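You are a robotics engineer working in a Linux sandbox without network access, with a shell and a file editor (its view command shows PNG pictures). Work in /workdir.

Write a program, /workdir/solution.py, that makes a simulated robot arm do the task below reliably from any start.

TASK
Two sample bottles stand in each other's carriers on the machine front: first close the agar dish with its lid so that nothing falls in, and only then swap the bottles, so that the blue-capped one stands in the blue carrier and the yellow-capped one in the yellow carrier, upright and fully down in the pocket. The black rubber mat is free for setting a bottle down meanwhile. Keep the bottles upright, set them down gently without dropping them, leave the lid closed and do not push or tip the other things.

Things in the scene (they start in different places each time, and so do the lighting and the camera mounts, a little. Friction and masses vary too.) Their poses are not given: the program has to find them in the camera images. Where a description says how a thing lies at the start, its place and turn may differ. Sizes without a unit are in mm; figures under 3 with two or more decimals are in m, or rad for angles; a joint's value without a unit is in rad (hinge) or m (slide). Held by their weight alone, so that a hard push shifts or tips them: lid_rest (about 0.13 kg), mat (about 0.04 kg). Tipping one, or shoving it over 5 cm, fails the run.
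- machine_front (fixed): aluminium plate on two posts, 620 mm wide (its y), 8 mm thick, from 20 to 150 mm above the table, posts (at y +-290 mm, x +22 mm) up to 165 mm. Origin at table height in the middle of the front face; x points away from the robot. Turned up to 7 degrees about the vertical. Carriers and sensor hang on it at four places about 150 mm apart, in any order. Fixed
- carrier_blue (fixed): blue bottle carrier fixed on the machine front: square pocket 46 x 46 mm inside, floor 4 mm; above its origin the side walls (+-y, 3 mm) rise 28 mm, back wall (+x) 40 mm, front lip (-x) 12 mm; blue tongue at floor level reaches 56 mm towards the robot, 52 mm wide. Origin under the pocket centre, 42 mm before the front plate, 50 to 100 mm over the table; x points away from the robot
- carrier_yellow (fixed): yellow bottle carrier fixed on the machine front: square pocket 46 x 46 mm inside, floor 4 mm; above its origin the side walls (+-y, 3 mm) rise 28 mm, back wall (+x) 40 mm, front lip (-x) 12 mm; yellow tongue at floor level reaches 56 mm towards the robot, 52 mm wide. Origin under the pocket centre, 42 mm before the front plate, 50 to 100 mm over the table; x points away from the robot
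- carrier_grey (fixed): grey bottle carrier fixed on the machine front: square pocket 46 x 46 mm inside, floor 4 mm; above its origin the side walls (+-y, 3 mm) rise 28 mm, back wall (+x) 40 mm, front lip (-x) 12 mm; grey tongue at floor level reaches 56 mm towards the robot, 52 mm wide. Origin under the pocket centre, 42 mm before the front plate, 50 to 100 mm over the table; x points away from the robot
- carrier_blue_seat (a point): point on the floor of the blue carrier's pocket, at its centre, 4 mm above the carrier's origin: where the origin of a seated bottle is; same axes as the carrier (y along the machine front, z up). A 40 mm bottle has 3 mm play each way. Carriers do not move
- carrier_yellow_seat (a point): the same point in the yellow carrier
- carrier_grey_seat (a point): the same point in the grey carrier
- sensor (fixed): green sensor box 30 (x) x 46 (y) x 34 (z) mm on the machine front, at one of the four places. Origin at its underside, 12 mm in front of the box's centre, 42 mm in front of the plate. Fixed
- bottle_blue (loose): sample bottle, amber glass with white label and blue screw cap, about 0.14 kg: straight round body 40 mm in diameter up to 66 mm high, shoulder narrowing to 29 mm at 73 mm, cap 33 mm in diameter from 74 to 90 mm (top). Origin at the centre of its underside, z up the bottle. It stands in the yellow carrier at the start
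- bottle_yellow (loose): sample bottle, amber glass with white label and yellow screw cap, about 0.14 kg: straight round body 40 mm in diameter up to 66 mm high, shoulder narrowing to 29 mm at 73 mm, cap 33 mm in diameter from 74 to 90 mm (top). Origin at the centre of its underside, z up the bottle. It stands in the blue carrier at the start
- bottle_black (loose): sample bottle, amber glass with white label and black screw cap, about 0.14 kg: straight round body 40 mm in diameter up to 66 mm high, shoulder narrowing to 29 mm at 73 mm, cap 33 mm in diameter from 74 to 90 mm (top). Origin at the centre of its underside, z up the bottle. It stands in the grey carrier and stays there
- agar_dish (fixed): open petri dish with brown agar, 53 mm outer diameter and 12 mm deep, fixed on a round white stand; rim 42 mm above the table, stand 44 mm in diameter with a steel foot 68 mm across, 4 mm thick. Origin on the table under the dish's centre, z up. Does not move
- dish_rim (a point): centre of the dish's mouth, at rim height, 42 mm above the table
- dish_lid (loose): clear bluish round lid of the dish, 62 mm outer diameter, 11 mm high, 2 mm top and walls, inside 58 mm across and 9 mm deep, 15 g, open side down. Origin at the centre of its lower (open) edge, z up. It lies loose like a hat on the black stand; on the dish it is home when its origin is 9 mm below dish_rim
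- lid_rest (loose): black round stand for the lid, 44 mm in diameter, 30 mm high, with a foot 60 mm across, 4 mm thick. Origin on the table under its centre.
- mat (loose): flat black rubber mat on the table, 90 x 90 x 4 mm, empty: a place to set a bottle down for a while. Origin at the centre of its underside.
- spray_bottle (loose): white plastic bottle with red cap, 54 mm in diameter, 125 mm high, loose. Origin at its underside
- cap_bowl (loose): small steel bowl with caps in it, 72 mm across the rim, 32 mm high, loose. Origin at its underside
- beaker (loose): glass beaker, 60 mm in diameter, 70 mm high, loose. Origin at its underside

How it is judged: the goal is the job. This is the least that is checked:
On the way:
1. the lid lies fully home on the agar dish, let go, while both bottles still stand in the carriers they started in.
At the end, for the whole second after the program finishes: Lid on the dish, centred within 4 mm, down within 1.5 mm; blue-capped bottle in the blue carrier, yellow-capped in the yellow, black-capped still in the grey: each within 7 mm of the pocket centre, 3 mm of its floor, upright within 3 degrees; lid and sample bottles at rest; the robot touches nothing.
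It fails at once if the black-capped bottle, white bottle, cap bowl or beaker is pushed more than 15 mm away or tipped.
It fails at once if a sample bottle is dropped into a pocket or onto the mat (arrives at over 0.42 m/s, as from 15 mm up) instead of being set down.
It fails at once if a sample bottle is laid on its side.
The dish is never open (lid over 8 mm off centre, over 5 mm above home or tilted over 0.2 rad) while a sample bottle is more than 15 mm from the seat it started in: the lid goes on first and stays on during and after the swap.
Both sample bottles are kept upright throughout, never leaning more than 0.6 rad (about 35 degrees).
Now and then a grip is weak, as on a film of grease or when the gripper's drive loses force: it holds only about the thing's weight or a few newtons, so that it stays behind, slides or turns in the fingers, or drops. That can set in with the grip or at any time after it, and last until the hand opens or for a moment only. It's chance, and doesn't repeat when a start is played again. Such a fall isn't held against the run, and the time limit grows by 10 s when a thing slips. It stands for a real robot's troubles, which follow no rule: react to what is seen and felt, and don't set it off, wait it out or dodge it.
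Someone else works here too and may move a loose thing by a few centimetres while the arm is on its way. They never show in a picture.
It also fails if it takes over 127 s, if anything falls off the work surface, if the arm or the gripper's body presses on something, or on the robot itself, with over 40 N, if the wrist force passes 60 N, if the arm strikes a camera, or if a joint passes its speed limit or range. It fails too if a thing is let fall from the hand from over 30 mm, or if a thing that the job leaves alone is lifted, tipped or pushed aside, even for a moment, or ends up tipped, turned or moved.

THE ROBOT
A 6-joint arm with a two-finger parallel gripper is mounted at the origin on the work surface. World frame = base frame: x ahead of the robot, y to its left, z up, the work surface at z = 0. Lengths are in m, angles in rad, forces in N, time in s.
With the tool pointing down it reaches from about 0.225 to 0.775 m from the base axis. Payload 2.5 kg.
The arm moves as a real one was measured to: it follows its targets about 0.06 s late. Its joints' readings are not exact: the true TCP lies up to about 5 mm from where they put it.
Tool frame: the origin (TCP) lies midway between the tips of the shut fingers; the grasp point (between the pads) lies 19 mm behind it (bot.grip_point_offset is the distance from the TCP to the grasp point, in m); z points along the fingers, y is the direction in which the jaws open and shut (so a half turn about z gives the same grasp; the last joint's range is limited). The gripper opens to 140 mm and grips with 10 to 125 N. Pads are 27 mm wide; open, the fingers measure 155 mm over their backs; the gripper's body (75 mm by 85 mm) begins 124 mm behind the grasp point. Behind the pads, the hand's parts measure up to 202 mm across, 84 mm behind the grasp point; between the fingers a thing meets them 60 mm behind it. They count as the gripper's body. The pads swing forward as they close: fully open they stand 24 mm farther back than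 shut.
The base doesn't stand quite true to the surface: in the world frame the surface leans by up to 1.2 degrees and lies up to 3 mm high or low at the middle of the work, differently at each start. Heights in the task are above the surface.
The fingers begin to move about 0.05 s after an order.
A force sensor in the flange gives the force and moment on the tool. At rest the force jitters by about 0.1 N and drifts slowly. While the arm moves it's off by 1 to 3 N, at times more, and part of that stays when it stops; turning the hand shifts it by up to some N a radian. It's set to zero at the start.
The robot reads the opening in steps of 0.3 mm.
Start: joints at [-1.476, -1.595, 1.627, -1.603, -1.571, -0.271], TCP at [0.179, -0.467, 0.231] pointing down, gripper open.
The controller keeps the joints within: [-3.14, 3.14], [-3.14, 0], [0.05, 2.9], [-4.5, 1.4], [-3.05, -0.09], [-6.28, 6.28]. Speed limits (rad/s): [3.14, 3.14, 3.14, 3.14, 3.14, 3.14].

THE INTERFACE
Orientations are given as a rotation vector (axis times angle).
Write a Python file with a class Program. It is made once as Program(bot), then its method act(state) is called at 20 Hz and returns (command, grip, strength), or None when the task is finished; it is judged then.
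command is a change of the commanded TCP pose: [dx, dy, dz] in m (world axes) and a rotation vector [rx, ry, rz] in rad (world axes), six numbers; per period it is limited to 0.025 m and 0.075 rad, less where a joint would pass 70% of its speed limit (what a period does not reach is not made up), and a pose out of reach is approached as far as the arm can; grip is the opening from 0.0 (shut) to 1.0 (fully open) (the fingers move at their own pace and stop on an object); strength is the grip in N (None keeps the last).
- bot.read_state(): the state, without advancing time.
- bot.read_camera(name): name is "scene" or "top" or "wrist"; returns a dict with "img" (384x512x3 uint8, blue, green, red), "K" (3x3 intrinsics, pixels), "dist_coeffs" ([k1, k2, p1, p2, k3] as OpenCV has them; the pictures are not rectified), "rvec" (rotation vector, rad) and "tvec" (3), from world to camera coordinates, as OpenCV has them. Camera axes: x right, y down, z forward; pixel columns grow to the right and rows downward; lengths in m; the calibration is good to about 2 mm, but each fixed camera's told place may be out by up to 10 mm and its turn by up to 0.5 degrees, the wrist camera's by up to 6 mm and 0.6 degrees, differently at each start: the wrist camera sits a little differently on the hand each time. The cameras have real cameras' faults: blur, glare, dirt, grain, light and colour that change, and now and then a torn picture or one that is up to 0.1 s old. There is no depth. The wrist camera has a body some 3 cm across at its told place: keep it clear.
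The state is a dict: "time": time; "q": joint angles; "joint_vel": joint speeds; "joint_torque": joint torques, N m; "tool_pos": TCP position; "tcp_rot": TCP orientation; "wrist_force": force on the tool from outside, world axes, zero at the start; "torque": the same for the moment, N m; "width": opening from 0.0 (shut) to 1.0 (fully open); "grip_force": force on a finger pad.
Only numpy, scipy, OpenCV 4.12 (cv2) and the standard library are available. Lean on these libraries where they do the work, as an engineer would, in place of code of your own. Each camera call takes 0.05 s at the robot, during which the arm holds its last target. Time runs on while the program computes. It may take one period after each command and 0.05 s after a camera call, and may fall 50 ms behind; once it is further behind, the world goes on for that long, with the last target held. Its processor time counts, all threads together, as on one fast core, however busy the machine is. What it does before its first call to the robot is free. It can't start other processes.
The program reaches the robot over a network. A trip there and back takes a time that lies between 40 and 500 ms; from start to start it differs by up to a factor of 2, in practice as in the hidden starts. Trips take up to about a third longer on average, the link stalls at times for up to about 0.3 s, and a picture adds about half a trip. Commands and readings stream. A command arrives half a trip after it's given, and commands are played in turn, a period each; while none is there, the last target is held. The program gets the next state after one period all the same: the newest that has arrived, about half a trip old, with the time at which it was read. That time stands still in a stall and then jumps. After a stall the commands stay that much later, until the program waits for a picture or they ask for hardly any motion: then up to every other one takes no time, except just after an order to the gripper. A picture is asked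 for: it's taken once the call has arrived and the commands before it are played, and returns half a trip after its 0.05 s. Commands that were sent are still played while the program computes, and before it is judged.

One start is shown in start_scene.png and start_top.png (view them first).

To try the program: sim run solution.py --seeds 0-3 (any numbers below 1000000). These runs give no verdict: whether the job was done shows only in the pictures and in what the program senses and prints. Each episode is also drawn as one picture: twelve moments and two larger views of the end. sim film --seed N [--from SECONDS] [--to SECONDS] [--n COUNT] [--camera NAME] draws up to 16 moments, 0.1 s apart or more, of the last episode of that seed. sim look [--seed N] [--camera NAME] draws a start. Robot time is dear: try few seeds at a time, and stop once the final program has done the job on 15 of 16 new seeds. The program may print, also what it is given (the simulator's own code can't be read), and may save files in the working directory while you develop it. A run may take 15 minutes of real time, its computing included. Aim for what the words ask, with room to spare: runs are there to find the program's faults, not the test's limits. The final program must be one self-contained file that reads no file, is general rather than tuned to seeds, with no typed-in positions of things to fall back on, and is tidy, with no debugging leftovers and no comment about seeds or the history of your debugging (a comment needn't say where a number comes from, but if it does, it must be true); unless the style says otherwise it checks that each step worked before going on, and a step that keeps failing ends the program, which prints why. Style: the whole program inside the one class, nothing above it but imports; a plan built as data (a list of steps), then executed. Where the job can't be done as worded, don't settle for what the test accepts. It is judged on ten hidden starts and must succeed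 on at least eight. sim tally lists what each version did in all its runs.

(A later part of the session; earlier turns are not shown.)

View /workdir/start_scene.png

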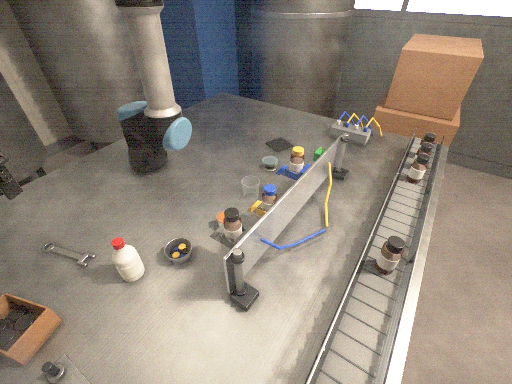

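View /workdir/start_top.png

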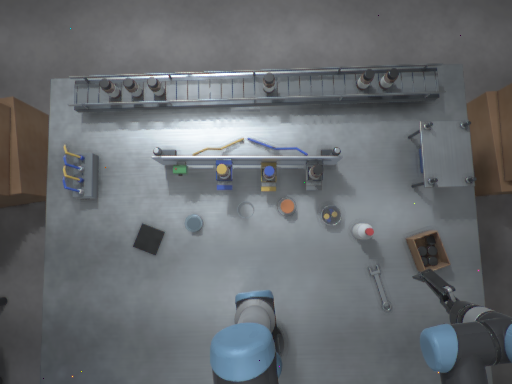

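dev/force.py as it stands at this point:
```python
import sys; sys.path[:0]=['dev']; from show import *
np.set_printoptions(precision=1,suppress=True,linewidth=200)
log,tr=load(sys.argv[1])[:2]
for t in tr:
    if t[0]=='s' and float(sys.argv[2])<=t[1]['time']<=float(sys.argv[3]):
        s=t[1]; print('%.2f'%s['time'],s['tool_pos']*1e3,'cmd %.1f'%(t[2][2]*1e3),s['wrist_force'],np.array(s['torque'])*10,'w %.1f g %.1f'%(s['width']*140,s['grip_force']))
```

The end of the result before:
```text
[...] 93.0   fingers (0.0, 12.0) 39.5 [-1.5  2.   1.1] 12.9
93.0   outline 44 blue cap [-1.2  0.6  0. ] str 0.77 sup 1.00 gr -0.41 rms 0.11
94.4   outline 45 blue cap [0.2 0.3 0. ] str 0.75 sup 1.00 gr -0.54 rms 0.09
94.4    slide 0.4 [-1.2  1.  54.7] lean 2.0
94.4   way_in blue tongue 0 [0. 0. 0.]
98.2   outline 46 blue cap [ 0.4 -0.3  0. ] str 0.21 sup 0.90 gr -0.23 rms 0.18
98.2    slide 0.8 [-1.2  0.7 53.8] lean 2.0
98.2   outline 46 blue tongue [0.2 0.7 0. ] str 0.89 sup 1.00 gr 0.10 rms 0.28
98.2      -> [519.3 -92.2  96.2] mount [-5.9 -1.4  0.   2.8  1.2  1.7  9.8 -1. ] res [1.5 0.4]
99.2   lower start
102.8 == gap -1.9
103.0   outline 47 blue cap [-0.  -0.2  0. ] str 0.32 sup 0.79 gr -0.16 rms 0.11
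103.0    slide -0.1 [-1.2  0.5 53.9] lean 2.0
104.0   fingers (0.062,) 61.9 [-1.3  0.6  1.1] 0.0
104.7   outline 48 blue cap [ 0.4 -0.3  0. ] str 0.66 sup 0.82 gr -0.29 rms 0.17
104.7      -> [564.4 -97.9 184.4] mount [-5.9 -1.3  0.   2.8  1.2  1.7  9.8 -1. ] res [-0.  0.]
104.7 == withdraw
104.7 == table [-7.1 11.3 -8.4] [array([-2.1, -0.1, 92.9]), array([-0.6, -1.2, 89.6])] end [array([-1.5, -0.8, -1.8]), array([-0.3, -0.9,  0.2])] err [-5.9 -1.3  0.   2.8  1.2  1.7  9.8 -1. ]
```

```bash
cd /workdir; python3 dev/show.py -1 9 48; python3 dev/force.py -1 60.3 62
```

View /workdir/m.png

View /workdir/pics/film_9_28.png

```text
60.31 [565.5 -97.1 131.4] cmd 131.3 [-2.5  1.4 -0.5] [ 0.4 -0.3  0.2] w 39.5 g 12.7
60.37 [565.5 -97.1 131.3] cmd 131.3 [-2.   0.8  1. ] [-0.6 -1.1  0.3] w 39.5 g 12.8
60.40 [565.5 -97.1 131.3] cmd 131.3 [-1.8  0.7  1. ] [-0.8 -1.2  0.1] w 39.5 g 12.8
60.46 [565.5 -97.1 131.3] cmd 131.9 [-1.9  1.   0.9] [-0.6 -1.   0.3] w 39.5 g 12.8
60.87 [565.5 -97.1 131.4] cmd 133.7 [-1.9  0.8  0.9] [-0.8 -1.1  0.3] w 39.5 g 12.8
60.91 [565.5 -97.1 131.3] cmd 136.7 [-2.   0.8  0.9] [-0.7 -1.1  0.2] w 39.5 g 12.8
60.98 [565.5 -97.1 131.3] cmd 140.7 [-1.8  0.9  0.8] [-0.8 -1.2  0.2] w 39.5 g 12.8
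61.02 [565.5 -97.1 131.3] cmd 145.4 [-2.1  0.9  0.7] [-0.7 -1.2  0.4] w 39.5 g 12.8
61.05 [565.5 -97.1 131.3] cmd 150.7 [-2.   1.   0.7] [-0.8 -1.3  0.2] w 39.5 g 12.8
61.10 [565.3 -97.  131.5] cmd 156.3 [-1.9  0.9 -1.2] [-0.3 -0.5  0.2] w 39.5 g 12.7
61.15 [565.3 -97.  131.9] cmd 161.8 [-1.7  0.7 -1.8] [-0.1 -0.8  0.2] w 39.5 g 12.7
61.18 [565.2 -97.  132.5] cmd 167.1 [-2.9  1.3 -1.7] [-0.2 -0.6  0.3] w 39.5 g 12.6
61.27 [565.2 -96.9 137.4] cmd 171.9 [-1.7  0.4 -1.3] [ 0.5 -0.5  0.2] w 39.2 g 12.5
61.32 [565.2 -97.  140.7] cmd 175.8 [-1.6  3.3 -0.3] [ 1.8 -0.9  0. ] w 38.9 g 11.9
61.36 [565.2 -97.  144.6] cmd 178.8 [-2.7  1.9 -2. ] [-0.5 -0.9 -0.1] w 38.9 g 13.1
61.42 [565.3 -97.  150.7] cmd 180.6 [-2.4  0.8 -1.5] [-0.3 -0.8  0.3] w 38.9 g 13.1
61.48 [565.3 -97.  157.2] cmd 181.3 [-3.2  0.4 -1.7] [-0.3 -0.8  0.3] w 38.9 g 13.1
61.52 [565.4 -97.  162.8] cmd 181.3 [-2.   0.3 -2.1] [-0.  -1.   0.6] w 38.9 g 13.1
61.58 [565.4 -97.  168. ] cmd 181.3 [-1.5  1.1 -1. ] [-0.3 -0.6  0.2] w 38.9 g 13.1
61.62 [565.4 -97.  171.8] cmd 181.3 [-2.2  0.9 -1.2] [-0.2 -1.   0.2] w 38.9 g 13.1
61.67 [565.5 -97.  176.3] cmd 181.3 [-1.3  0.   0.1] [-0.1 -0.6  0.1] w 38.9 g 13.1
61.73 [565.5 -97.1 179.1] cmd 181.3 [-1.5  0.5 -0.1] [-0.3 -0.6  0.2] w 38.9 g 13.1
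61.77 [565.5 -97.1 180.7] cmd 180.5 [-2.5  0.3  0.3] [-0.1 -0.7  0.3] w 38.9 g 13.1
```

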